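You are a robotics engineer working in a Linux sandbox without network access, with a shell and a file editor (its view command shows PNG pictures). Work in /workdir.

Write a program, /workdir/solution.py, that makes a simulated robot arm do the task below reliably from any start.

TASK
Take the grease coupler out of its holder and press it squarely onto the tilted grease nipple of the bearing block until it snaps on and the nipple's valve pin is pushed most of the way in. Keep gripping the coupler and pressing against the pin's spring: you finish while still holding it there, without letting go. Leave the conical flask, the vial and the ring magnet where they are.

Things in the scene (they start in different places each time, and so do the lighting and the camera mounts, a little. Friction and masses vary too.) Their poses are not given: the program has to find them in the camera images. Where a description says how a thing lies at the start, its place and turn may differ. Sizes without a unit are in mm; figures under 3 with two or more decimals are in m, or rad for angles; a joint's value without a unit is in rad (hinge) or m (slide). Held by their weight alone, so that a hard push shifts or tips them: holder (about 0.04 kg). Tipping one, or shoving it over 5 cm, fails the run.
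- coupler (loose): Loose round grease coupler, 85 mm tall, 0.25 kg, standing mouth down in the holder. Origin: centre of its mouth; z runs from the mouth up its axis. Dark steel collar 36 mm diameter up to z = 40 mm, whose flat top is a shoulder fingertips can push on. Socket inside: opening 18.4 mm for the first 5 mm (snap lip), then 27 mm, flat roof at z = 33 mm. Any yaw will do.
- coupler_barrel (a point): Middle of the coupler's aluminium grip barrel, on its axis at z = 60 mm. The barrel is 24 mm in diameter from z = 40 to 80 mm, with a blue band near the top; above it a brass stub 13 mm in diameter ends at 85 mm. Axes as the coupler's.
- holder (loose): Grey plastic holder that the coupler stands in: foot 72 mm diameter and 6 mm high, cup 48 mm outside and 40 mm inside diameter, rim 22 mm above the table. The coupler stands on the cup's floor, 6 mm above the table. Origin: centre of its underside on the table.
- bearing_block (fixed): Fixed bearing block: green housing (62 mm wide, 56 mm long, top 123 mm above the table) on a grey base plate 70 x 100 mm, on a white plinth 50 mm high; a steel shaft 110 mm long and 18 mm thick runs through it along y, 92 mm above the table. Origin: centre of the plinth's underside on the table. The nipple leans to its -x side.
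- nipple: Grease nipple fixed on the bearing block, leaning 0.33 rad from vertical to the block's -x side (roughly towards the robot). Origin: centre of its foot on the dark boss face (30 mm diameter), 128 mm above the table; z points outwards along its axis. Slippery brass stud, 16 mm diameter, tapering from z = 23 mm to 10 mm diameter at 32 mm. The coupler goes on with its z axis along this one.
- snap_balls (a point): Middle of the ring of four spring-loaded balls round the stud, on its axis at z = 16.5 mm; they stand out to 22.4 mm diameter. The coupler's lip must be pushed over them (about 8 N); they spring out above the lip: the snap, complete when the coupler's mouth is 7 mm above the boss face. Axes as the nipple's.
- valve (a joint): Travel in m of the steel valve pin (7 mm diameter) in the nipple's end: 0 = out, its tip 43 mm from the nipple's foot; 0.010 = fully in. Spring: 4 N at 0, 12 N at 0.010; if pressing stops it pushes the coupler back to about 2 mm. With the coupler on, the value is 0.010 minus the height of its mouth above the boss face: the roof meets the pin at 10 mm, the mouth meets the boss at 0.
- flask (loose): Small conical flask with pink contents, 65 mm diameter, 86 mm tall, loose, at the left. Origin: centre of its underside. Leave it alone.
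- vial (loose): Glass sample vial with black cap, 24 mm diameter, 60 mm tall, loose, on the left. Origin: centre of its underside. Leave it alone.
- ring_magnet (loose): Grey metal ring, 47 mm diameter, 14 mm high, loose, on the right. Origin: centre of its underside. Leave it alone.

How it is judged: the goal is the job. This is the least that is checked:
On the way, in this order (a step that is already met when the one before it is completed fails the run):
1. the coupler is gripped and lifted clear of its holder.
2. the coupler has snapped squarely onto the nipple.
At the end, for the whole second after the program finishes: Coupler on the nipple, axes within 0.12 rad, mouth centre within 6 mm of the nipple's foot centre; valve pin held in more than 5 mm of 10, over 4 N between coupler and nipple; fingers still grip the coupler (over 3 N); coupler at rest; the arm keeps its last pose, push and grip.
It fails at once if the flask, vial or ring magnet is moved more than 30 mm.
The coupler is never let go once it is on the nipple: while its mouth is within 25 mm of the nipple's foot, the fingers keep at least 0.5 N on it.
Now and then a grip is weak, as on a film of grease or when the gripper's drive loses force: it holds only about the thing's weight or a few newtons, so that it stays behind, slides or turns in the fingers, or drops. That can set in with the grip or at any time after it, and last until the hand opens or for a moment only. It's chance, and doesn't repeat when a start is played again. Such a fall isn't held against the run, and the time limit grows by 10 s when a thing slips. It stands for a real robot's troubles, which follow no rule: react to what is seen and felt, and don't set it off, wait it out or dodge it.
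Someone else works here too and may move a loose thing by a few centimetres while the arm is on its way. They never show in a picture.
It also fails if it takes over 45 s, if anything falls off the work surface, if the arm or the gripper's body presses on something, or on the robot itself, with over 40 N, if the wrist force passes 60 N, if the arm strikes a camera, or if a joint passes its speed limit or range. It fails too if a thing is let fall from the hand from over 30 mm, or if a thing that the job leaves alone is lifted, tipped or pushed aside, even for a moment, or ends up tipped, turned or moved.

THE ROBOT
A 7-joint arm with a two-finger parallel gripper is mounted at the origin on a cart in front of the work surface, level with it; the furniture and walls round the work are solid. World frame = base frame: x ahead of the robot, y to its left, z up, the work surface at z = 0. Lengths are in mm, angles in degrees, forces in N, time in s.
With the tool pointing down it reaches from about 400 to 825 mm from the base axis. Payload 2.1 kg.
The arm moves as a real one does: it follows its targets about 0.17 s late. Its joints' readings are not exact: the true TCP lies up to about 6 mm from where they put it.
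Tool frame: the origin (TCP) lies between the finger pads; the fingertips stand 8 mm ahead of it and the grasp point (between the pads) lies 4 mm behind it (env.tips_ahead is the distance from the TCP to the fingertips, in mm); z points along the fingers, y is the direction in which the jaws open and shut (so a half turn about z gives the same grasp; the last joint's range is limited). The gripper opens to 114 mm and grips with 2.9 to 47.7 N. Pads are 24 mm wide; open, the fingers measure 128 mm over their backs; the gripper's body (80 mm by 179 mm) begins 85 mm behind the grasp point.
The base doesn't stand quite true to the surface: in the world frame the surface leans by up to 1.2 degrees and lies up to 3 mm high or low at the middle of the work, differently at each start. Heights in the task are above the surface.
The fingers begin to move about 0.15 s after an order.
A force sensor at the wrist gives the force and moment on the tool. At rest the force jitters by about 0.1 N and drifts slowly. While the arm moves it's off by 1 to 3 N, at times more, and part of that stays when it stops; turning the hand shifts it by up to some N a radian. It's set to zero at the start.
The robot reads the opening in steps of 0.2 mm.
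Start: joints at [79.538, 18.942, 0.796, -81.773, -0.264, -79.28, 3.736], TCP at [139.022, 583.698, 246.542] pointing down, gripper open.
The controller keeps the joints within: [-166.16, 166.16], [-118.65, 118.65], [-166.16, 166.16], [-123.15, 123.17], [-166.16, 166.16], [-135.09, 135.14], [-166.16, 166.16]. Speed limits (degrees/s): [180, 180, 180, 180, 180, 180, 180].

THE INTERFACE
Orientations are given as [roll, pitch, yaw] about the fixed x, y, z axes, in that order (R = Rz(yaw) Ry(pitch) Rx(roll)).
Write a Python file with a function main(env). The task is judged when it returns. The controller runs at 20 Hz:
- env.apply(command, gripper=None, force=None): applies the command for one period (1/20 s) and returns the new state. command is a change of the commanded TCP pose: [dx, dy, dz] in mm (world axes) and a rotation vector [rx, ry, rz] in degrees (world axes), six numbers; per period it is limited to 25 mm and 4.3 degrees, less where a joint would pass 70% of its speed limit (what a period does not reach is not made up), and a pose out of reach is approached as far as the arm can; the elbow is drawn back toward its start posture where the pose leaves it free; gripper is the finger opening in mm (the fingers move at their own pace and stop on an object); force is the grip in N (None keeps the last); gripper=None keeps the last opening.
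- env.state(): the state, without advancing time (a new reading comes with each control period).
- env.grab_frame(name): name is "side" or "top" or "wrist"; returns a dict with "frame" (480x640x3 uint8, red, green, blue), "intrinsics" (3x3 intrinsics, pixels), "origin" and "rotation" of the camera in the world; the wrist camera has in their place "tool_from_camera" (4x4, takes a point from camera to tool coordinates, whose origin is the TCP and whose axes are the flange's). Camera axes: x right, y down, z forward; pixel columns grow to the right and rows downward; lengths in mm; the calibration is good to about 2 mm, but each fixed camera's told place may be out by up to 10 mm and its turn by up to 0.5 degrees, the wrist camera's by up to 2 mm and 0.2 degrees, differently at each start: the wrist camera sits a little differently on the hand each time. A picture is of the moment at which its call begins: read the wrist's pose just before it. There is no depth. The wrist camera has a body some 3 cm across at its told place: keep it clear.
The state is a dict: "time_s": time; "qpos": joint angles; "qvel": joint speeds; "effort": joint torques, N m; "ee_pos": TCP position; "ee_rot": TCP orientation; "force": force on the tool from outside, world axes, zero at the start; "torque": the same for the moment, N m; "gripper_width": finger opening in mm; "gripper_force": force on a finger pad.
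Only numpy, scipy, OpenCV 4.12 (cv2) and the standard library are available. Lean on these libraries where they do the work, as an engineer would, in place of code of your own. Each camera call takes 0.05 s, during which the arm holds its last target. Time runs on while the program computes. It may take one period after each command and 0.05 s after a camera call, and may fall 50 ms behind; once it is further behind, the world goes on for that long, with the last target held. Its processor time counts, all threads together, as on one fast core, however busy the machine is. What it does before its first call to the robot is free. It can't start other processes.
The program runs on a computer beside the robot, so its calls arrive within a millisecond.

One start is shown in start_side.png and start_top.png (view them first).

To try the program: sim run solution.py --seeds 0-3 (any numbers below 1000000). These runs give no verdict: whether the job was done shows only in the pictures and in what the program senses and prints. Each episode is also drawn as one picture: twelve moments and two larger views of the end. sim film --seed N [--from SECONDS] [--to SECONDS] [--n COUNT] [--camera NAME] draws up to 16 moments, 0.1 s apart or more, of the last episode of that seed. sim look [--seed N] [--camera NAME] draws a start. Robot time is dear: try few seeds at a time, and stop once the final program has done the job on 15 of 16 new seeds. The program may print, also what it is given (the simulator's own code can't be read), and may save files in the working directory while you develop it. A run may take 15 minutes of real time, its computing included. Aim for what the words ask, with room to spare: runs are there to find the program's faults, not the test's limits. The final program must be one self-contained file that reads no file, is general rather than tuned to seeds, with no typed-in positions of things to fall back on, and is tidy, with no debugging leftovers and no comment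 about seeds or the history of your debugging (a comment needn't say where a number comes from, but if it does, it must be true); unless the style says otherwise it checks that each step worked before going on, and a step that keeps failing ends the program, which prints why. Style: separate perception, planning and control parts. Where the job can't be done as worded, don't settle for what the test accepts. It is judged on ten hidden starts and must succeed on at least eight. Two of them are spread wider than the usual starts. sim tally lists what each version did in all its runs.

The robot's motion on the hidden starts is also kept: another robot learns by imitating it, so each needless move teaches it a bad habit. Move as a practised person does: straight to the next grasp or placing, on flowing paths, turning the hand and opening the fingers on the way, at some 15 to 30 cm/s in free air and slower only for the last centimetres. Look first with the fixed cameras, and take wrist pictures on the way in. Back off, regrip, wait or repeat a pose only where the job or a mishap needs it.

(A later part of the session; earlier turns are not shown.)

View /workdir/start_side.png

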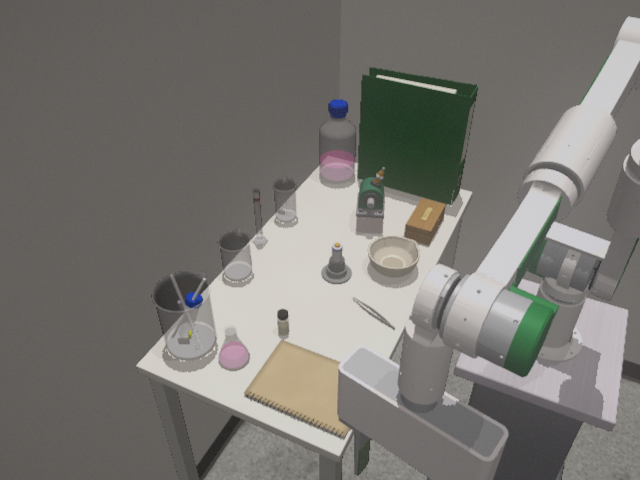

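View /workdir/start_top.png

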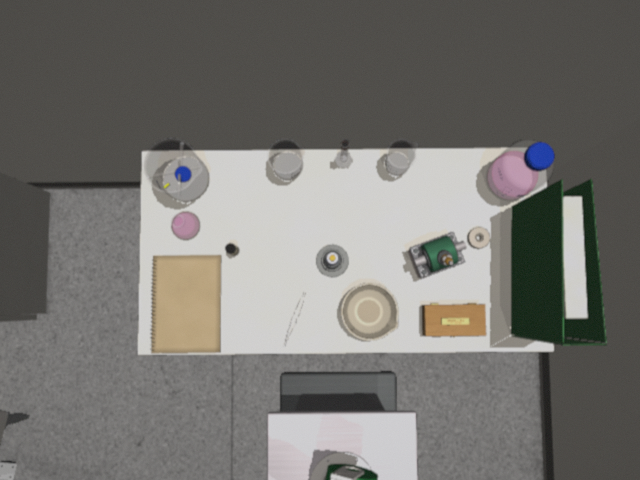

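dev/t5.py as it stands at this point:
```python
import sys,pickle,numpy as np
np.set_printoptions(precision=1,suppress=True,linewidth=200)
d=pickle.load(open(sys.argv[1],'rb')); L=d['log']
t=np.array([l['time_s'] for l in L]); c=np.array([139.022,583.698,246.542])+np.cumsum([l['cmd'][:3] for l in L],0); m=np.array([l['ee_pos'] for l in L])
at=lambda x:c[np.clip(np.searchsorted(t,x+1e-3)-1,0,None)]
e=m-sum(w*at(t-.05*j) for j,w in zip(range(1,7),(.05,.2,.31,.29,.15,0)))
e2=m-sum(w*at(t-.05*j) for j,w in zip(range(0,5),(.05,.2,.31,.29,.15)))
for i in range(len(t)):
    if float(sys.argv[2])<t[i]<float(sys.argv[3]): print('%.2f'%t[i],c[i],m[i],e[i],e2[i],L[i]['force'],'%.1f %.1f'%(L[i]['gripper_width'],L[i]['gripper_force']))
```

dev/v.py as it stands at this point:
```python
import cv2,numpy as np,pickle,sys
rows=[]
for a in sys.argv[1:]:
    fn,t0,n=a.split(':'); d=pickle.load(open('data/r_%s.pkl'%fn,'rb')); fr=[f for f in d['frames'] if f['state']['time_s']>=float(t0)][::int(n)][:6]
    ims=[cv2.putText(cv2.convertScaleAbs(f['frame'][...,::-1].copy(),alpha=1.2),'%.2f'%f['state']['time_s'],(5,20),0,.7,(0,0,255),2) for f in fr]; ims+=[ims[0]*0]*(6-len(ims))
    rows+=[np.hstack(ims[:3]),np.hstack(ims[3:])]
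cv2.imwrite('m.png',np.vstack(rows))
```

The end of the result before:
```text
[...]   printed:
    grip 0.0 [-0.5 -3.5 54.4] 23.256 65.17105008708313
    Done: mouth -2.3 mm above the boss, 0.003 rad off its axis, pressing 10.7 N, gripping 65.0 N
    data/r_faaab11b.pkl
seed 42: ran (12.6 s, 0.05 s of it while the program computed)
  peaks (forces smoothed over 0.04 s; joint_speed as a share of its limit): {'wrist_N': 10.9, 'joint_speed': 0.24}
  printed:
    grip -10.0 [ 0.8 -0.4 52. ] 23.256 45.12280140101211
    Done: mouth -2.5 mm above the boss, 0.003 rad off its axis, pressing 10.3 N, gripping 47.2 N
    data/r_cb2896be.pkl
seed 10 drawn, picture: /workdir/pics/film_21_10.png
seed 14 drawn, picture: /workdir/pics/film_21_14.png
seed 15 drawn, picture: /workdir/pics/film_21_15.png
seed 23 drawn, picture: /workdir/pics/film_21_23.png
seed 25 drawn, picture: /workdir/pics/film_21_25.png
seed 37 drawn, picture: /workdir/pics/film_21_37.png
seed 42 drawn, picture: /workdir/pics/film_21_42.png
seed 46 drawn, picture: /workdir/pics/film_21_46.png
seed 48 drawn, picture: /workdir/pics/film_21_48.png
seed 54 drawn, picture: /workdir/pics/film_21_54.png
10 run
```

```bash
cd /workdir; awk '/^seed (15|37|54): /{p=1} /^seed (46|42): /{p=0} p' o1.txt | awk '!/ press /||NR%4==0' | cut -c1-150; for r in "3.9 5.6" "8.2 12.0"; do python3 dev/t5.py data/r_0dc256f3.pkl $r | sed -E 's/^([0-9.]+) (\[[^]]*\]) (\[[^]]*\]) \[[^]]*\] \[[^]]*\]/\1 \3/'; done;  python3 dev/t5.py data/r_faaab11b.pkl 3.6 5.2 | sed -E 's/^([0-9.]+) (\[[^]]*\]) (\[[^]]*\]) \[[^]]*\] \[[^]]*\]/\1 \2 \3/'
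```

View /workdir/pics/film_21_37.png

```text
seed 15: ran (15.46 s, 0.06 s of it while the program computed)
  peaks (forces smoothed over 0.04 s; joint_speed as a share of its limit): {'wrist_N': 9.47, 'joint_speed': 0.27}
  printed:
    pick 3.56 1 [ 643.2 -228.1    6. ]
    pick 3.81 2 [ 643.2 -228.1    6. ]
    pick 4.06 3 [ 643.2 -228.1    6. ]
    pick 4.31 4 [ 643.2 -228.1    6. ]
    4.5 s: the coupler is not where it was seen
    pick 4.81 0 [ 641.3 -239.    -1.5]
    pick 5.06 0 [ 6.413e+02 -2.390e+02  5.000e-01]
    pick 5.31 0 [ 641.4 -238.8    1.2]
    pick 5.56 0 [ 6.413e+02 -2.390e+02  5.000e-01]
    pick 5.81 0 [ 641.8 -239.    -0.9]
    pick 6.06 0 [ 641.4 -238.8   -3.1]
    pick 6.31 0 [ 641.4 -239.2   -4.2]
    pick 6.56 0 [ 641.2 -239.5   -3.7]
    grip 90.0 [ 1.2 -1.4 53.1] 23.256 45.000534667633474
    held 7.56 [-0.  -1.9 53. ] [-1.1 -0. ] [464.9  90.4 128. ] 0 (1, 0.88, 91) 23.3 45.0
    held 7.81 [ 0.1 -2.  53.3] [-1.2 -0. ] [464.9  90.4 128. ] 0 (1, 0.89, 93) 23.3 45.0
    held 8.06 [ 0.1 -2.  53.4] [-1.3 -0. ] [464.9  90.4 128. ] 0 (1, 0.89, 93) 23.3 45.0
    held 8.31 [ 0.2 -2.  53.1] [-1.3 -0. ] [464.9  90.4 128. ] 0 (1, 0.88, 90) 23.3 45.0
    held 8.56 [ 0.1 -2.  53.2] [-1.2 -0. ] [464.9  90.4 128. ] 0 (1, 0.91, 95) 23.3 45.0
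    held 8.81 [ 0.1 -2.  53.2] [-1.3 -0. ] [464.9  90.4 128. ] 0 (1, 0.9, 94) 23.3 45.0
    held 9.06 [ 0.1 -2.1 53.4] [-1.3 -0. ] [464.9  90.4 128. ] 0 (1, 0.86, 91) 23.3 45.0
    held 9.31 [ 0.1 -2.1 53.4] [-1.3 -0. ] [464.9  90.4 128. ] 0 (1, 0.89, 92) 23.3 45.0
    held 9.56 [ 0.2 -2.  53. ] [-1.3 -0. ] [464.9  90.4 128. ] 0 (1, 0.89, 90) 23.3 45.0
    held 9.81 [ 0.2 -2.  52.8] [-1.2 -0. ] [464.9  90.4 128. ] 0 (1, 0.89, 90) 23.3 45.0
    held 10.06 [ 0.2 -2.  52.8] [-1.3 -0. ] [464.9  90.4 128. ] 0 (1, 0.89, 89) 23.3 45.0
    held 10.31 [ 0.2 -2.  52.8] [-1.2 -0. ] [464.2  81.6 124.2] 1 (1, 0.89, 90) 23.3 45.0
    held 10.56 [ 0.1 -2.  52.9] [-1.2 -0. ] [464.5  81.2 124. ] 2 (1, 0.89, 90) 23.3 45.0
    press 10.66 53.0 57.4 [-0.4  0.2 -0.8] [0. 0. 0.] 0
    held 10.71 [ 0.1 -2.  53.1] [-1.3 -0. ] [464.8  80.8 123.8] 3 (1, 0.86, 88) 23.3 45.0
    press 10.86 47.0 52.2 [ 0.   0.1 -0.5] [0. 0. 0.] 0
    press 11.06 39.0 45.2 [-0.6  0.2 -0.3] [0. 0. 0.] 0
    held 11.16 [ 0.2 -2.  52.7] [-1.2 -0. ] [464.8  80.8 123.8] 3 (1, 0.88, 88) 23.3 45.0
    press 11.26 33.0 37.5 [0.4 0.3 0.4] [0. 0. 0.] 0
    press 11.46 25.8 31.2 [ 0.4 -0.8 -0. ] [0. 0. 0.] 0
    press 11.71 20.8 23.6 [-0.  -0.4 -0.2] [0. 0. 0.] 0
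    press 11.91 17.2 20.5 [-0.5 -1.1  5.3] [0. 0. 0.] 0
    press 12.16 13.8 17.1 [-1.4 -3.1 10.6] [-0.  -0.1  0. ] 0
    press 12.36 10.5 13.4 [-0.8 -1.8  3.2] [-0.1 -0.3  0. ] 1
    press 12.61 7.3 7.9 [ 0.3 -0.7 -2.7] [-0.1 -0.3  0. ] 1
    press 12.81 4.6 6.0 [ 0.5 -1.4 -1.9] [-0.1 -0.3  0. ] 1
    press 13.06 2.3 4.4 [-0.4 -2.7  6.4] [-0.1 -0.4  0. ] 1
    press 13.26 0.7 2.8 [-0.8 -3.4  8. ] [-0.2 -0.6  0. ] 1
    press 13.51 -0.7 0.8 [-1.1 -2.9  9.2] [-0.2 -0.8  0. ] 1
    Done: mouth -1.0 mm above the boss, 0.003 rad off its axis, pressing 10.9 N, gripping 45.0 N
    data/r_fbebf6fe.pkl
seed 37: ran (19.86 s, 0.06 s of it while the program computed)
  peaks (forces smoothed over 0.04 s; joint_speed as a share of its limit): {'wrist_N': 10.55, 'joint_speed': 0.3}
  printed:
    pick 2.16 0 [485.5  91.1   0.6]
    pick 2.41 0 [485.7  91.4  -0.6]
    pick 2.66 0 [485.9  92.1  -0.6]
    pick 2.91 0 [486.   92.5  -0.8]
    pick 3.16 0 [485.7  92.9  -1. ]
    pick 3.41 0 [485.7  93.1  -1. ]
    grip 0.0 [ 0.5  0.7 53.5] 23.256 62.38014882488642
    4.6 s: the grip has gone weak (6.3 N)
    pick 5.86 0 [485.7  93.   -1.1]
    pick 6.11 0 [485.8  92.8  -1.2]
    pick 6.36 0 [485.9  92.6  -1. ]
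    pick 6.61 0 [486.2  92.4  -0.9]
    pick 6.86 0 [486.3  92.5  -1.2]
    pick 7.11 0 [486.6  92.6  -0.8]
    pick 7.36 0 [486.7  92.7  -0.5]
    pick 7.61 0 [486.7  92.9  -0.8]
    pick 7.86 0 [486.7  93.   -0.9]
    pick 8.11 0 [486.7  93.   -0.9]
    pick 8.36 0 [486.5  92.7  -1.3]
    grip 70.0 [-0.7 -0.3 53.7] 23.256 45.89724163961364
    9.6 s: the grip has gone weak (9.9 N)
    grip 70.0 [-0.8 -0.  53.3] 23.256 45.59403492661659
    held 11.41 [-1.3 -0.5 54.3] [ 0.8 -0. ] [ 529.3 -262.   128. ] 0 (1, 0.85, 76) 23.3 45.4
    held 11.66 [-0.8 -0.5 54.4] [ 0.4 -0. ] [ 529.3 -262.   128. ] 0 (1, 0.91, 90) 23.3 45.5
    held 11.91 [-0.8 -0.5 54.3] [0.5 0. ] [ 529.3 -262.   128. ] 0 (1, 0.89, 86) 23.3 45.5
    held 12.16 [-0.9 -0.5 54.2] [ 0.6 -0. ] [ 529.3 -262.   128. ] 0 (1, 0.86, 83) 23.3 45.5
    held 12.41 [-0.9 -0.4 54.2] [ 0.6 -0. ] [ 529.3 -262.   128. ] 0 (1, 0.89, 87) 23.3 45.5
    held 12.66 [-1.  -0.4 54.2] [ 0.6 -0. ] [ 529.3 -262.   128. ] 0 (1, 0.88, 89) 23.3 45.5
    held 12.91 [-1.  -0.5 54.3] [ 0.5 -0. ] [ 529.3 -262.   128. ] 0 (1, 0.91, 90) 23.3 45.5
    held 13.16 [-1.  -0.5 54.4] [ 0.6 -0. ] [ 529.3 -262.   128. ] 0 (1, 0.89, 89) 23.3 45.6
    held 13.41 [-1.1 -0.5 54.4] [ 0.6 -0. ] [ 518.9 -267.9  126.9] 1 (1, 0.91, 91) 23.3 45.6
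    held 13.66 [-1.  -0.6 54.8] [ 0.4 -0. ] [ 518.7 -265.5  131. ] 2 (1, 0.92, 90) 23.3 45.6
    held 13.91 [-1.  -0.6 55. ] [ 0.4 -0. ] [ 519.1 -265.6  130.8] 3 (1, 0.92, 95) 23.3 45.5
    held 14.16 [-1.1 -0.7 55.1] [ 0.4 -0. ] [ 519.1 -265.6  131. ] 4 (1, 0.93, 98) 23.3 45.6
    press 14.31 53.0 59.3 [0.2 0.  0. ] [0. 0. 0.] 0
    held 14.36 [-1.1 -0.6 54.9] [ 0.5 -0. ] [ 519.4 -265.5  131.1] 5 (1, 0.92, 94) 23.3 45.5
    press 14.51 47.0 52.6 [-0.8 -0.5  0.8] [0. 0. 0.] 0
    press 14.71 39.0 45.4 [-0.5 -0.  -0.2] [0. 0. 0.] 0
    held 14.81 [-1.1 -0.6 55. ] [ 0.5 -0. ] [ 519.4 -265.5  131.1] 5 (1, 0.88, 89) 23.3 45.6
    press 14.91 33.0 37.6 [-0.3  0.1  0.5] [0. 0. 0.] 0
    press 15.11 25.8 31.2 [ 0.3 -0.1 -0. ] [0. 0. 0.] 0
    press 15.36 20.8 23.6 [-0.5  0.  -0.2] [0. 0. 0.] 0
    press 15.56 17.2 20.0 [ 0.3  0.2 -1. ] [0. 0. 0.] 0
    press 15.81 13.8 16.3 [-0.4 -0.1  0.1] [0. 0. 0.] 0
    press 16.01 10.5 14.9 [-1.2  2.9  9.1] [0. 0. 0.] 0
    press 16.26 7.3 11.1 [-1.9  1.6  3.7] [-0.1  0.2  0. ] 0
    press 16.46 4.3 6.1 [-1.3 -0.4 -1.5] [-0.1  0.2  0. ] 1
    press 16.71 2.4 3.0 [-0.6 -1.1 -2. ] [-0.1  0.2  0. ] 1
    press 16.91 1.0 2.5 [-2.2 -0.1  4. ] [-0.1  0.2  0. ] 1
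    press 17.16 -0.4 1.2 [-2.2  0.3  6.5] [-0.1  0.2  0. ] 1
    press 17.36 -1.8 0.1 [-2.3 -0.4  7.8] [-0.2  0.2  0. ] 1
    press 17.61 -3.2 -1.3 [-2.4 -0.4  8.4] [-0.2  0.2  0. ] 1
    press 17.81 -4.6 -2.1 [-2.5  0.   9.1] [-0.3  0.2  0. ] 1
    press 18.06 -6.0 -3.2 [-2.5  0.3  9.8] [-0.3  0.2  0. ] 1
    Done: mouth -4.5 mm above the boss, 0.002 rad off its axis, pressing 10.9 N, gripping 47.2 N
    data/r_0dc256f3.pkl
seed 54: ran (12.65 s)
  peaks (forces smoothed over 0.04 s; joint_speed as a share of its limit): {'wrist_N': 10.95, 'joint_speed': 0.26}
  printed:
    pick 2.5 0 [585.9  29.9   2. ]
    pick 2.75 0 [586.4  30.7   0.7]
    pick 3.0 0 [ 5.87e+02  3.14e+01 -3.00e-01]
    pick 3.25 0 [587.1  32.6  -0.7]
    pick 3.5 0 [586.8  33.2  -1. ]
    pick 3.75 0 [586.6  33.3  -0.6]
    grip 0.0 [-0.5 -3.5 54.4] 23.256 65.17105008708313
    held 4.85 [-1.1 -1.3 55.9] [-0.1 -0. ] [ 452.6 -258.   128. ] 0 (2, 0.83, 80) 23.3 63.9
    held 5.1 [-0.9 -1.3 55.5] [-0.1 -0. ] [ 452.6 -258.   128. ] 0 (1, 0.89, 93) 23.3 63.4
    held 5.35 [-0.8 -1.3 55.3] [-0.2 -0. ] [ 452.6 -258.   128. ] 0 (1, 0.87, 91) 23.3 63.4
    held 5.6 [-0.9 -1.3 55.2] [-0.1 -0. ] [ 452.6 -258.   128. ] 0 (1, 0.87, 90) 23.3 63.4
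    held 5.85 [-0.8 -1.3 55.1] [-0.1 -0. ] [ 452.6 -258.   128. ] 0 (1, 0.92, 96) 23.3 63.4
    held 6.1 [-0.9 -1.3 55.2] [-0.1 -0. ] [ 452.6 -258.   128. ] 0 (1, 0.92, 99) 23.3 63.4
    held 6.35 [-0.9 -1.3 55.1] [-0.  0.] [ 452.6 -258.   128. ] 0 (1, 0.92, 97) 23.3 63.4
    held 6.6 [-0.9 -1.2 55.1] [-0.  0.] [ 438.8 -253.7  119.7] 1 (1, 0.91, 96) 23.3 63.4
    held 6.85 [-0.9 -1.3 55.1] [-0.1  0. ] [ 439.8 -252.7  121. ] 2 (1, 0.92, 100) 23.3 63.4
    held 7.1 [-0.8 -1.3 55.1] [-0.1  0. ] [ 440.7 -252.1  121.6] 3 (1, 0.91, 97) 23.3 63.4
    held 7.35 [-0.9 -1.3 55.2] [-0.1  0. ] [ 441.5 -251.5  122.5] 4 (1, 0.92, 99) 23.3 63.4
    press 7.35 55.0 64.9 [0. 0. 0.] [0. 0. 0.] 0
    held 7.5 [-0.8 -1.3 55.3] [-0.2  0. ] [ 442.  -251.2  122.8] 5 (1, 0.91, 99) 23.3 63.4
    press 7.6 49.0 53.3 [1.  0.  0.1] [0. 0. 0.] 0
    press 7.8 41.0 46.5 [-0.4 -0.3 -0.7] [0. 0. 0.] 0
    held 7.95 [-0.9 -1.3 55.3] [-0.1  0. ] [ 442.  -251.2  122.8] 5 (1, 0.93, 99) 23.3 63.4
    press 7.95 35.0 41.0 [ 0.3 -0.1  0.7] [0. 0. 0.] 0
    press 8.2 27.4 33.0 [-0.1 -0.4  0.3] [0. 0. 0.] 0
    press 8.4 21.8 26.2 [-0.1 -0.2  0.5] [0. 0. 0.] 0
    press 8.65 18.1 20.9 [-0.  -0.4  0.1] [0. 0. 0.] 0
    press 8.85 14.7 17.3 [ 0.1 -0.2  0.3] [0. 0. 0.] 0
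    press 9.1 11.4 15.6 [-2.3  4.  11.7] [-0.1  0.1  0. ] 0
    press 9.3 8.1 12.2 [-0.8  2.4  5.5] [-0.2  0.4  0. ] 1
    press 9.55 5.1 6.3 [-1.5 -0.4 -2. ] [-0.2  0.4  0. ] 1
    press 9.75 3.0 4.0 [-1.8 -0.1 -1.3] [-0.2  0.4  0. ] 1
    press 10.0 1.3 3.2 [-2.4  2.1  4.2] [-0.3  0.5  0. ] 1
    press 10.2 -0.1 2.1 [-1.9  3.   7.2] [-0.4  0.6  0. ] 1
    press 10.45 -1.5 0.8 [-1.8  3.1  7.9] [-0.5  0.8  0. ] 1
    press 10.65 -2.9 -0.3 [-1.7  2.9  9.2] [-0.7  1.   0. ] 1
    Done: mouth -2.3 mm above the boss, 0.003 rad off its axis, pressing 10.7 N, gripping 65.0 N
    data/r_faaab11b.pkl
3.91 [485.3  94.3  53.3] [ 5.1  3.  -0.3] 54.1 0.0
3.96 [485.4  94.3  52.7] [4.8 3.1 0.2] 51.0 0.0
4.01 [485.4  94.3  52.3] [5.4 3.  0.2] 45.7 0.0
4.06 [485.3  94.3  51.9] [5.  2.9 0.2] 39.4 0.0
4.11 [485.2  94.   51.6] [5.2 2.8 0.3] 32.8 0.9
4.16 [485.2  93.2  52.2] [ 4.1  3.2 14.5] 26.3 14.8
4.21 [485.3  93.9  52.5] [3.6 3.4 8.8] 23.3 62.5
4.26 [485.3  94.   52.5] [3.8 3.4 8.3] 23.3 62.4
4.31 [485.4  94.   52.6] [ 3.5  3.5 10.4] 23.3 51.4
4.36 [485.7  93.9  52.7] [3.9 3.4 7. ] 23.7 11.9
4.41 [485.8  93.8  52.8] [4.5 3.3 3.2] 23.9 6.3
4.46 [485.5  94.   53. ] [ 4.2  3.  -0.4] 23.9 5.6
4.51 [485.1  94.1  54.1] [ 4.8  3.6 -0.3] 23.9 6.2
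4.56 [484.8  94.   55.7] [ 5.2  3.  -0.7] 23.9 6.3
4.66 [484.4  93.9  58.3] [ 4.6  3.4 -0.3] 23.9 6.3
4.71 [484.1  93.9  59.1] [ 4.4  3.5 -0.1] 23.9 6.3
4.76 [484.3  93.8  59.4] [5.1 3.6 0.3] 23.9 6.3
4.81 [484.4  93.4  59.4] [ 4.9  3.4 -0.3] 23.9 6.3
4.91 [484.6  93.6  59.4] [4.1 4.  0.9] 23.9 6.3
4.96 [484.9  93.7  59.3] [4.4 3.2 0.4] 23.9 6.3
5.01 [485.7  93.8  59.2] [ 4.6  3.7 -0.3] 23.9 6.3
5.06 [485.9  93.8  59.2] [4.7 3.4 0.2] 23.9 6.3
5.11 [486.   93.8  59. ] [4.9 3.  0.3] 23.9 6.3
5.16 [485.8  94.   58.7] [4.4 3.1 0.6] 23.9 6.3
5.21 [485.5  94.3  58.4] [4.8 3.2 0.3] 23.9 6.3
5.26 [485.3  94.5  58.1] [4.6 2.6 0.4] 23.9 6.3
5.31 [485.3  94.6  58.1] [4.8 2.7 0.4] 23.9 6.3
5.36 [485.2  94.7  58.1] [ 5.   2.7 -0. ] 23.9 6.3
5.41 [485.1  95.   58.1] [4.5 3.4 0. ] 26.7 0.0
5.46 [485.   95.1  58.1] [ 4.6  3.4 -0.1] 32.2 0.0
5.51 [485.   95.   58.3] [ 4.6  3.3 -0.2] 38.4 0.0
5.56 [485.   94.9  58.4] [4.6 3.  0. ] 45.1 0.0
8.21 [488.4  93.8 112.7] [-1.   0.2  0. ] 54.1 0.0
8.26 [488.3  93.7 104.8] [-2.   0.4 -0.1] 54.1 0.0
8.31 [488.5  93.8  97.2] [ 0.2  0.6 -0.4] 54.1 0.0
8.36 [488.4  93.7  90.2] [-0.9  0.1 -0.9] 54.1 0.0
8.46 [488.2  93.8  78.2] [-0.3  0.1  0.4] 54.1 0.0
8.51 [487.9  93.7  73.7] [ 0.  -0.8 -0.3] 54.1 0.0
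8.56 [487.7  93.7  69.7] [ 0.6  0.8 -1.2] 54.1 0.0
8.61 [487.5  93.6  66.1] [ 0.3  1.6 -0.3] 54.1 0.0
8.66 [487.3  93.6  62.8] [-0.1  0.5  0.8] 54.1 0.0
8.71 [487.1  93.5  59.9] [-0.4 -0.2  0. ] 54.1 0.0
8.76 [486.9  93.4  57.4] [-0.1  0.2  0.7] 54.1 0.0
8.81 [486.8  93.4  55.4] [ 0.6  0.5 -0.1] 54.1 0.0
8.86 [486.6  93.4  54. ] [ 0.6  0.2 -0. ] 54.1 0.0
8.91 [486.6  93.3  53.1] [-0.3  0.1  0.4] 54.1 0.0
8.96 [486.6  93.3  52.6] [-0.1 -0.3  0.4] 51.0 0.0
9.01 [486.6  93.3  52.3] [0.1 0.2 0.4] 45.7 0.0
9.06 [486.6  93.3  52.1] [0.2 0.6 0.1] 39.4 0.0
9.11 [486.6  93.4  52. ] [ 0.4  0.8 -0.1] 32.8 0.0
9.16 [487.1  93.3  52.4] [0.8 0.5 6. ] 26.1 2.8
9.21 [486.9  93.3  52.5] [-0.7  0.6  9.5] 23.3 45.9
9.26 [486.9  93.3  52.4] [-0.7  0.9 10. ] 23.3 45.9
9.31 [486.9  93.3  52.4] [-0.9  0.9  9.7] 23.3 49.5
9.36 [486.9  93.3  52.4] [-0.9  0.6  9.6] 23.7 14.2
9.41 [486.8  93.3  52.5] [0.  0.8 8.1] 23.9 9.9
9.46 [486.9  93.3  52.6] [0.2 0.3 2.9] 23.9 7.4
9.51 [486.8  93.4  52.9] [ 1.   0.7 -1.3] 23.7 8.0
9.56 [485.3  93.1  54.1] [-0.7  0.6 -0.9] 23.7 8.8
9.66 [483.8  92.8  57. ] [-0.1  0.1 -2.5] 23.3 45.0
9.71 [483.8  92.7  58.1] [ 0.1  0.6 -1.4] 23.3 45.0
9.76 [484.1  92.7  58.6] [-0.4  0.4 -1.4] 23.3 45.0
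9.81 [484.4  92.8  58.5] [-0.1  0.3 -2.3] 23.3 45.0
9.91 [487.5  93.4  58.6] [ 0.7  0.4 -2.8] 23.3 45.0
9.96 [488.3  93.6  58.5] [ 0.4  0.5 -2.4] 23.3 45.0
10.01 [488.4  93.6  58.2] [ 0.1  0.2 -2.2] 23.3 45.0
10.06 [488.4  93.5  57.6] [ 0.3  0.3 -2. ] 23.3 45.0
10.11 [488.2  93.4  57.1] [ 0.5  0.6 -2.2] 23.3 45.0
10.16 [487.9  93.3  56.7] [ 0.2  0.5 -2. ] 23.3 45.0
10.21 [487.7  93.2  56.3] [ 0.2  0.4 -1.9] 23.3 45.0
10.26 [487.7  93.2  56.1] [0.3 0.5 0.1] 26.1 0.0
10.31 [488.   93.2  56.1] [ 0.1  0.7 -0. ] 31.6 0.0
10.36 [487.8  93.2  56. ] [ 0.1  0.7 -0.1] 37.7 0.0
10.41 [487.7  93.1  55.9] [ 0.2  0.7 -0.1] 44.5 0.0
10.46 [487.5  93.1  55.7] [0.5 1.1 0. ] 50.4 0.0
10.56 [487.3  93.   55.4] [ 0.6  0.6 -0.1] 53.4 0.0
10.61 [487.3  93.   55.2] [ 0.2  0.4 -0.3] 53.9 0.0
10.66 [487.2  93.   54.6] [0.5 0.7 0. ] 53.9 0.0
10.71 [486.9  92.9  53.7] [ 0.6  0.3 -0.3] 54.1 0.0
10.76 [486.8  92.9  52.8] [-0.3  0.6 -0.6] 54.1 0.0
10.81 [486.7  93.   52.2] [ 0.2  0.1 -0.6] 54.1 0.0
10.86 [486.6  93.2  51.9] [ 0.2  0.5 -0.4] 54.1 0.0
10.91 [486.5  93.4  51.7] [ 0.2  0.6 -0. ] 51.0 0.0
10.96 [486.5  93.5  51.6] [ 0.1  0.4 -0.2] 45.7 0.0
11.01 [486.5  93.6  51.5] [ 0.4  0.3 -0.4] 39.4 0.0
11.06 [487.8  93.7  51.6] [2.  0.8 1.1] 32.8 1.3
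11.11 [487.9  93.7  52.4] [0.9 0.4 6.5] 26.1 3.0
11.16 [488.   93.7  52.5] [-0.7  0.8  5.5] 23.3 45.6
11.21 [488.   93.7  52.5] [-0.5  0.9  5.6] 23.3 45.6
11.26 [488.   93.7  52.5] [-0.7  0.6  5.5] 23.3 45.6
11.31 [488.   93.7  52.5] [-0.5  0.9  5.3] 23.3 45.6
11.36 [488.   93.7  52.5] [0.2 0.7 2.7] 23.3 45.5
11.41 [488.   93.7  52.6] [ 0.1  0.2 -1.3] 23.3 45.4
11.51 [486.7  93.5  56. ] [ 0.2 -0.  -1.8] 23.3 45.5
11.56 [485.8  93.3  58.9] [-0.3 -0.1 -2.6] 23.3 45.5
11.61 [485.5  93.3  62.8] [-0.4  0.3 -1.7] 23.3 45.5
11.66 [485.8  93.2  67.6] [-0.3  0.3 -2.7] 23.3 45.5
11.76 [487.1  93.4  80.9] [ 0.7  1.9 -2.6] 23.3 45.5
11.81 [488.2  93.6  88. ] [ 0.2  0.6 -2. ] 23.3 45.5
11.86 [489.1  93.4  97. ] [ 1.1  1.4 -2.2] 23.3 45.5
11.91 [489.5  92.8 107.7] [ 1.8  1.5 -4. ] 23.3 45.5
3.65 [587.   32.2  78.7] [586.9  29.6 105.3] [-2.2  5.2 -1. ] 54.1 0.0
3.70 [586.9  32.4  73.6] [586.9  30.5  97.3] [-3.3  5.1 -1.6] 54.1 0.0
3.75 [586.9  32.6  67.8] [586.8  31.2  90. ] [-3.3  4.7 -1. ] 54.1 0.0
3.85 [586.7  32.7  63.9] [586.8  31.7  77.6] [-2.6  3.9 -0.5] 54.1 0.0
3.90 [586.7  32.8  61.4] [586.6  32.   73.2] [-2.7  4.5 -0.6] 54.1 0.0
3.95 [586.6  32.8  58.9] [586.7  32.2  69.4] [-2.6  4.7 -0.8] 54.1 0.0
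4.00 [586.6  32.9  56.5] [586.7  32.4  66.1] [-3.4  5.  -0.7] 54.1 0.0
4.05 [586.5  32.9  54.4] [586.7  32.5  63. ] [-2.7  4.6 -0.7] 54.1 0.0
4.10 [586.5  33.   53.4] [586.6  32.7  60.2] [-3.2  4.5 -0.3] 54.1 0.0
4.15 [586.5  33.   52.3] [586.5  32.7  57.9] [-3.3  4.5  0.4] 54.1 0.0
4.20 [586.5  33.   52.3] [586.5  32.8  55.9] [-3.7  4.5  0.6] 54.1 0.0
4.25 [586.5  33.   52.3] [586.4  32.9  54.5] [-3.3  4.3  0.2] 54.1 0.0
4.30 [586.5  33.   52.3] [586.4  32.9  53.6] [-3.4  4.3 -0.1] 54.1 0.0
4.35 [586.5  33.   52.3] [586.4  32.9  52.9] [-3.7  4.4 -0.1] 51.0 0.0
4.40 [586.5  33.   52.3] [586.3  32.9  52.2] [-3.8  4.9  0.5] 45.7 0.0
4.45 [586.5  33.   52.3] [586.2  32.8  51.6] [-3.5  4.7  0.2] 39.4 0.0
4.50 [586.5  33.   52.3] [586.1  32.6  51.2] [-3.5  4.6  1.6] 33.5 45.2
4.55 [586.5  33.   52.3] [586.8  31.3  52.8] [-4.1  3.7 23.4] 26.9 15.6
4.60 [586.5  33.   52.3] [587.1  30.1  53.9] [-3.5  3.9  7.2] 23.3 65.0
4.65 [586.5  33.   52.3] [587.2  29.9  53.8] [-4.1  3.7  8.6] 23.3 65.2
4.70 [586.5  33.   53.5] [587.2  29.9  53.8] [-4.3  4.1  8.6] 23.3 65.2
4.75 [586.5  33.   55.2] [587.2  30.   53.8] [-4.1  3.7  7.3] 23.3 64.9
4.80 [586.4  33.   58.3] [587.2  30.   53.9] [-3.6  3.8  4.8] 23.3 64.5
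4.85 [586.4  33.   63.6] [587.2  29.9  54. ] [-3.4  4.2  0.4] 23.3 63.9
4.95 [586.4  32.9  69.1] [585.8  31.6  55.9] [-3.1  4.4 -2.4] 23.3 63.4
5.00 [586.4  32.9  74.1] [584.4  32.7  58.1] [-2.8  3.8 -3.2] 23.3 63.4
5.05 [586.3  32.8  80.5] [583.   34.   61.1] [-3.9  4.9 -4.1] 23.3 63.4
5.10 [586.1  32.5  92.7] [582.   34.2  65.7] [-4.2  5.3 -3.8] 23.3 63.4
```

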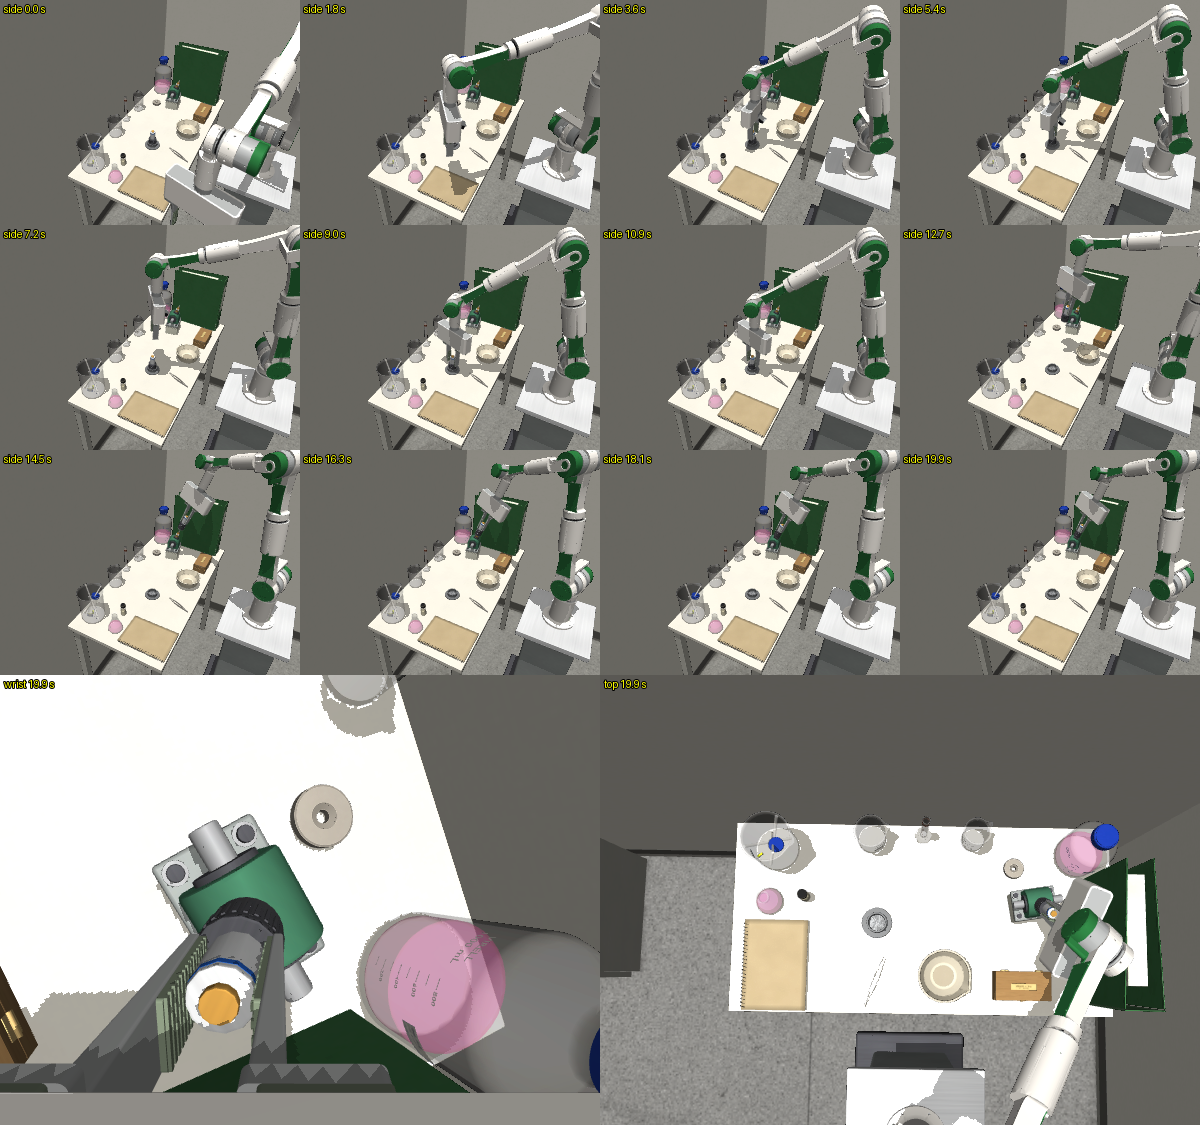

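```bash
cd /workdir; cat > dev/t8.py <<'E'
import sys,glob; sys.path.insert(0,'dev')
import sol,t6; from sol import *
import pickle,time
def mk(f):
    st=f['state']; tool=Pose(from_euler(st['ee_rot']),st['ee_pos']); T=f['tool_from_camera']
    return View(f['frame'],f['intrinsics'],tool@Pose(T[:3,:3],T[:3,3])),tool,st['gripper_width']
fx=lambda f: View(f['frame'],f['intrinsics'],Pose(from_euler(f['rotation']),f['origin']))
for fn in sorted(glob.glob('data/r_*')):
    d=pickle.load(open(fn,'rb')); fr=d['frames']; s=Scene(fx(fr[0]),fx(fr[1])); rows=[];A=[];b=[]
    for f in fr[2:]:
        v,tool,w=mk(f)
        if w<40: break
        if s.see_resting_coupler(v,tool,w):
            e=fit_shape(v,COUPLER_IN_HOLDER,Estimate(s.coupler,spread(30,(.02,.02,.001))),(3,2,2,2),hand_cover(v,tool,w)); rows.append('%3d:%5.1f'%(v.camera.p[2],e.pose.p[2]))
            top=e.pose.apply(85*Z); r=unit(top-v.camera.p); P=np.eye(3)-np.outer(r,r); A.append(P); b.append(P@v.camera.p)
    L=d['log']; k=next(i for i,l in enumerate(L) if l['gripper_width']<36 and l['gripper_force']>30)
    print(fn[7:15],' '.join(rows),'| tri %.1f'%(np.linalg.solve(sum(A),sum(b))[2]-85 if len(A)>2 else 99),'| gap %.1f dF %.1f'%(min(l['ee_pos'][2] for l in L[k-5:k])-48-s.coupler.p[2],max(l['force'][2] for l in L[k-3:k+3])-L[k-6]['force'][2]))
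E
python3 dev/t8.py; python3 dev/t7.py data/r_fbebf6fe.pkl | head -14; python3 dev/v.py fbebf6fe:3.7:1
```

View /workdir/m.png

```text
0dc256f3 401: -2.4 397: -0.8 385: -0.7 349: -0.9 293: -1.3 253: -1.1 | tri 4.2 | gap 4.5 dF 14.8
1acdaff9 401:  2.5 396:  4.5 389:  5.3 365:  5.4 310:  4.7 266:  4.7 | tri 8.8 | gap 3.7 dF 11.5
4157631a 401:  0.3 397:  2.2 386:  1.8 349:  2.7 293:  2.5 255:  2.8 | tri 7.2 | gap 4.4 dF 3.7
5d62446f 398: -3.4 391:  0.6 363:  0.5 305: -0.6 260: -0.8 | tri 1.8 | gap 4.5 dF 10.6
6000b45f 399:  4.0 391:  3.8 363:  3.1 306:  2.7 262:  2.8 | tri 9.4 | gap 2.6 dF 1.9
649ed756 393:  4.3 390:  5.2 378:  5.9 341:  6.0 287:  5.4 250:  5.9 | tri 10.1 | gap 4.1 dF 0.8
6ac38528 394:  2.0 391:  2.7 383:  4.1 360:  4.2 306:  4.1 261:  4.4 | tri 8.8 | gap 4.1 dF 2.6
6cad1e09 354: -2.3 298: -2.8 276: -1.8 253: -2.3 | tri 2.9 | gap 4.0 dF 8.3
747c7554 401:  9.3 399:  9.5 395:  9.5 375:  8.7 321:  8.6 274:  8.2 | tri 13.4 | gap 2.9 dF 0.0
7a67d176 400:  4.4 397:  5.5 389:  6.2 362:  5.5 305:  3.9 263:  3.8 | tri 7.2 | gap 3.3 dF 2.8
834d1514 400: -2.9 395: -2.7 385: -1.2 354: -1.9 297: -2.0 255: -2.3 | tri 4.4 | gap 3.6 dF 7.0
96d5df0b 397: -0.6 393:  0.8 385:  1.1 366:  1.1 315:  0.6 266:  0.0 | tri 4.4 | gap 4.4 dF 4.4
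b55f1e73 402:  3.6 400:  4.0 392:  4.1 362:  2.9 301:  2.7 | tri 8.1 | gap -0.4 dF 4.3
ca71f074 399:  0.4 397: -0.2 391:  2.2 368:  2.9 312:  2.6 | tri 7.5 | gap -3.2 dF 0.8
cb2896be 401:  4.1 399:  5.6 394:  5.8 375:  5.2 323:  4.8 274:  4.6 | tri 9.5 | gap 3.0 dF 2.8
faaab11b 401: -0.5 398:  0.2 388: -0.3 362: -0.7 305: -1.1 260: -0.7 | tri 5.2 | gap 4.2 dF 22.8
fbebf6fe 306: -3.3 296: -1.8 315:  0.5 360:  1.1 388:  0.4 385: -1.0 343: -3.6 286: -4.6 247: -3.8 | tri -1.0 | gap 5.1 dF 1.1
data/r_fbebf6fe.pkl
3.56 C False [ 643.24 -228.09    5.99] [(0.12, 0.4, 9), (0.12, 0.29, 9)] 0.019
3.81 C False [ 643.24 -228.09    5.99] [(0.06, 0.02, 11), (0.04, 0.2, 3)] 0.020
4.06 C False [ 643.24 -228.09    5.99] [(0.61, 0.37, 103), (0.04, 0.02, 8)] 0.021
4.31 C False [ 643.24 -228.09    5.99] [(0.65, 0.55, 140), (0.05, 0.0, 10)] 0.021
4.56 C True [ 641.65 -238.64   -1.98] [(0.71, 0.74, 140)] 0.014
4.81 C True [ 641.34 -239.02   -1.47] [(0.74, 0.79, 145)] 0.014
5.06 C True [ 641.34 -238.99    0.55] [(0.7, 0.72, 137)] 0.015
5.31 C True [ 641.37 -238.82    1.2 ] [(0.67, 0.79, 146)] 0.012
5.56 C True [ 641.29 -238.97    0.46] [(0.69, 0.71, 162)] 0.015
5.81 C True [ 641.79 -238.97   -0.88] [(0.74, 0.8, 174)] 0.013
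6.06 C True [ 641.38 -238.77   -3.09] [(0.7, 0.81, 157)] 0.014
6.31 C True [ 641.37 -239.22   -4.23] [(0.75, 0.69, 152)] 0.014
6.56 C True [ 641.24 -239.49   -3.69] [(0.81, 0.76, 156)] 0.014
```

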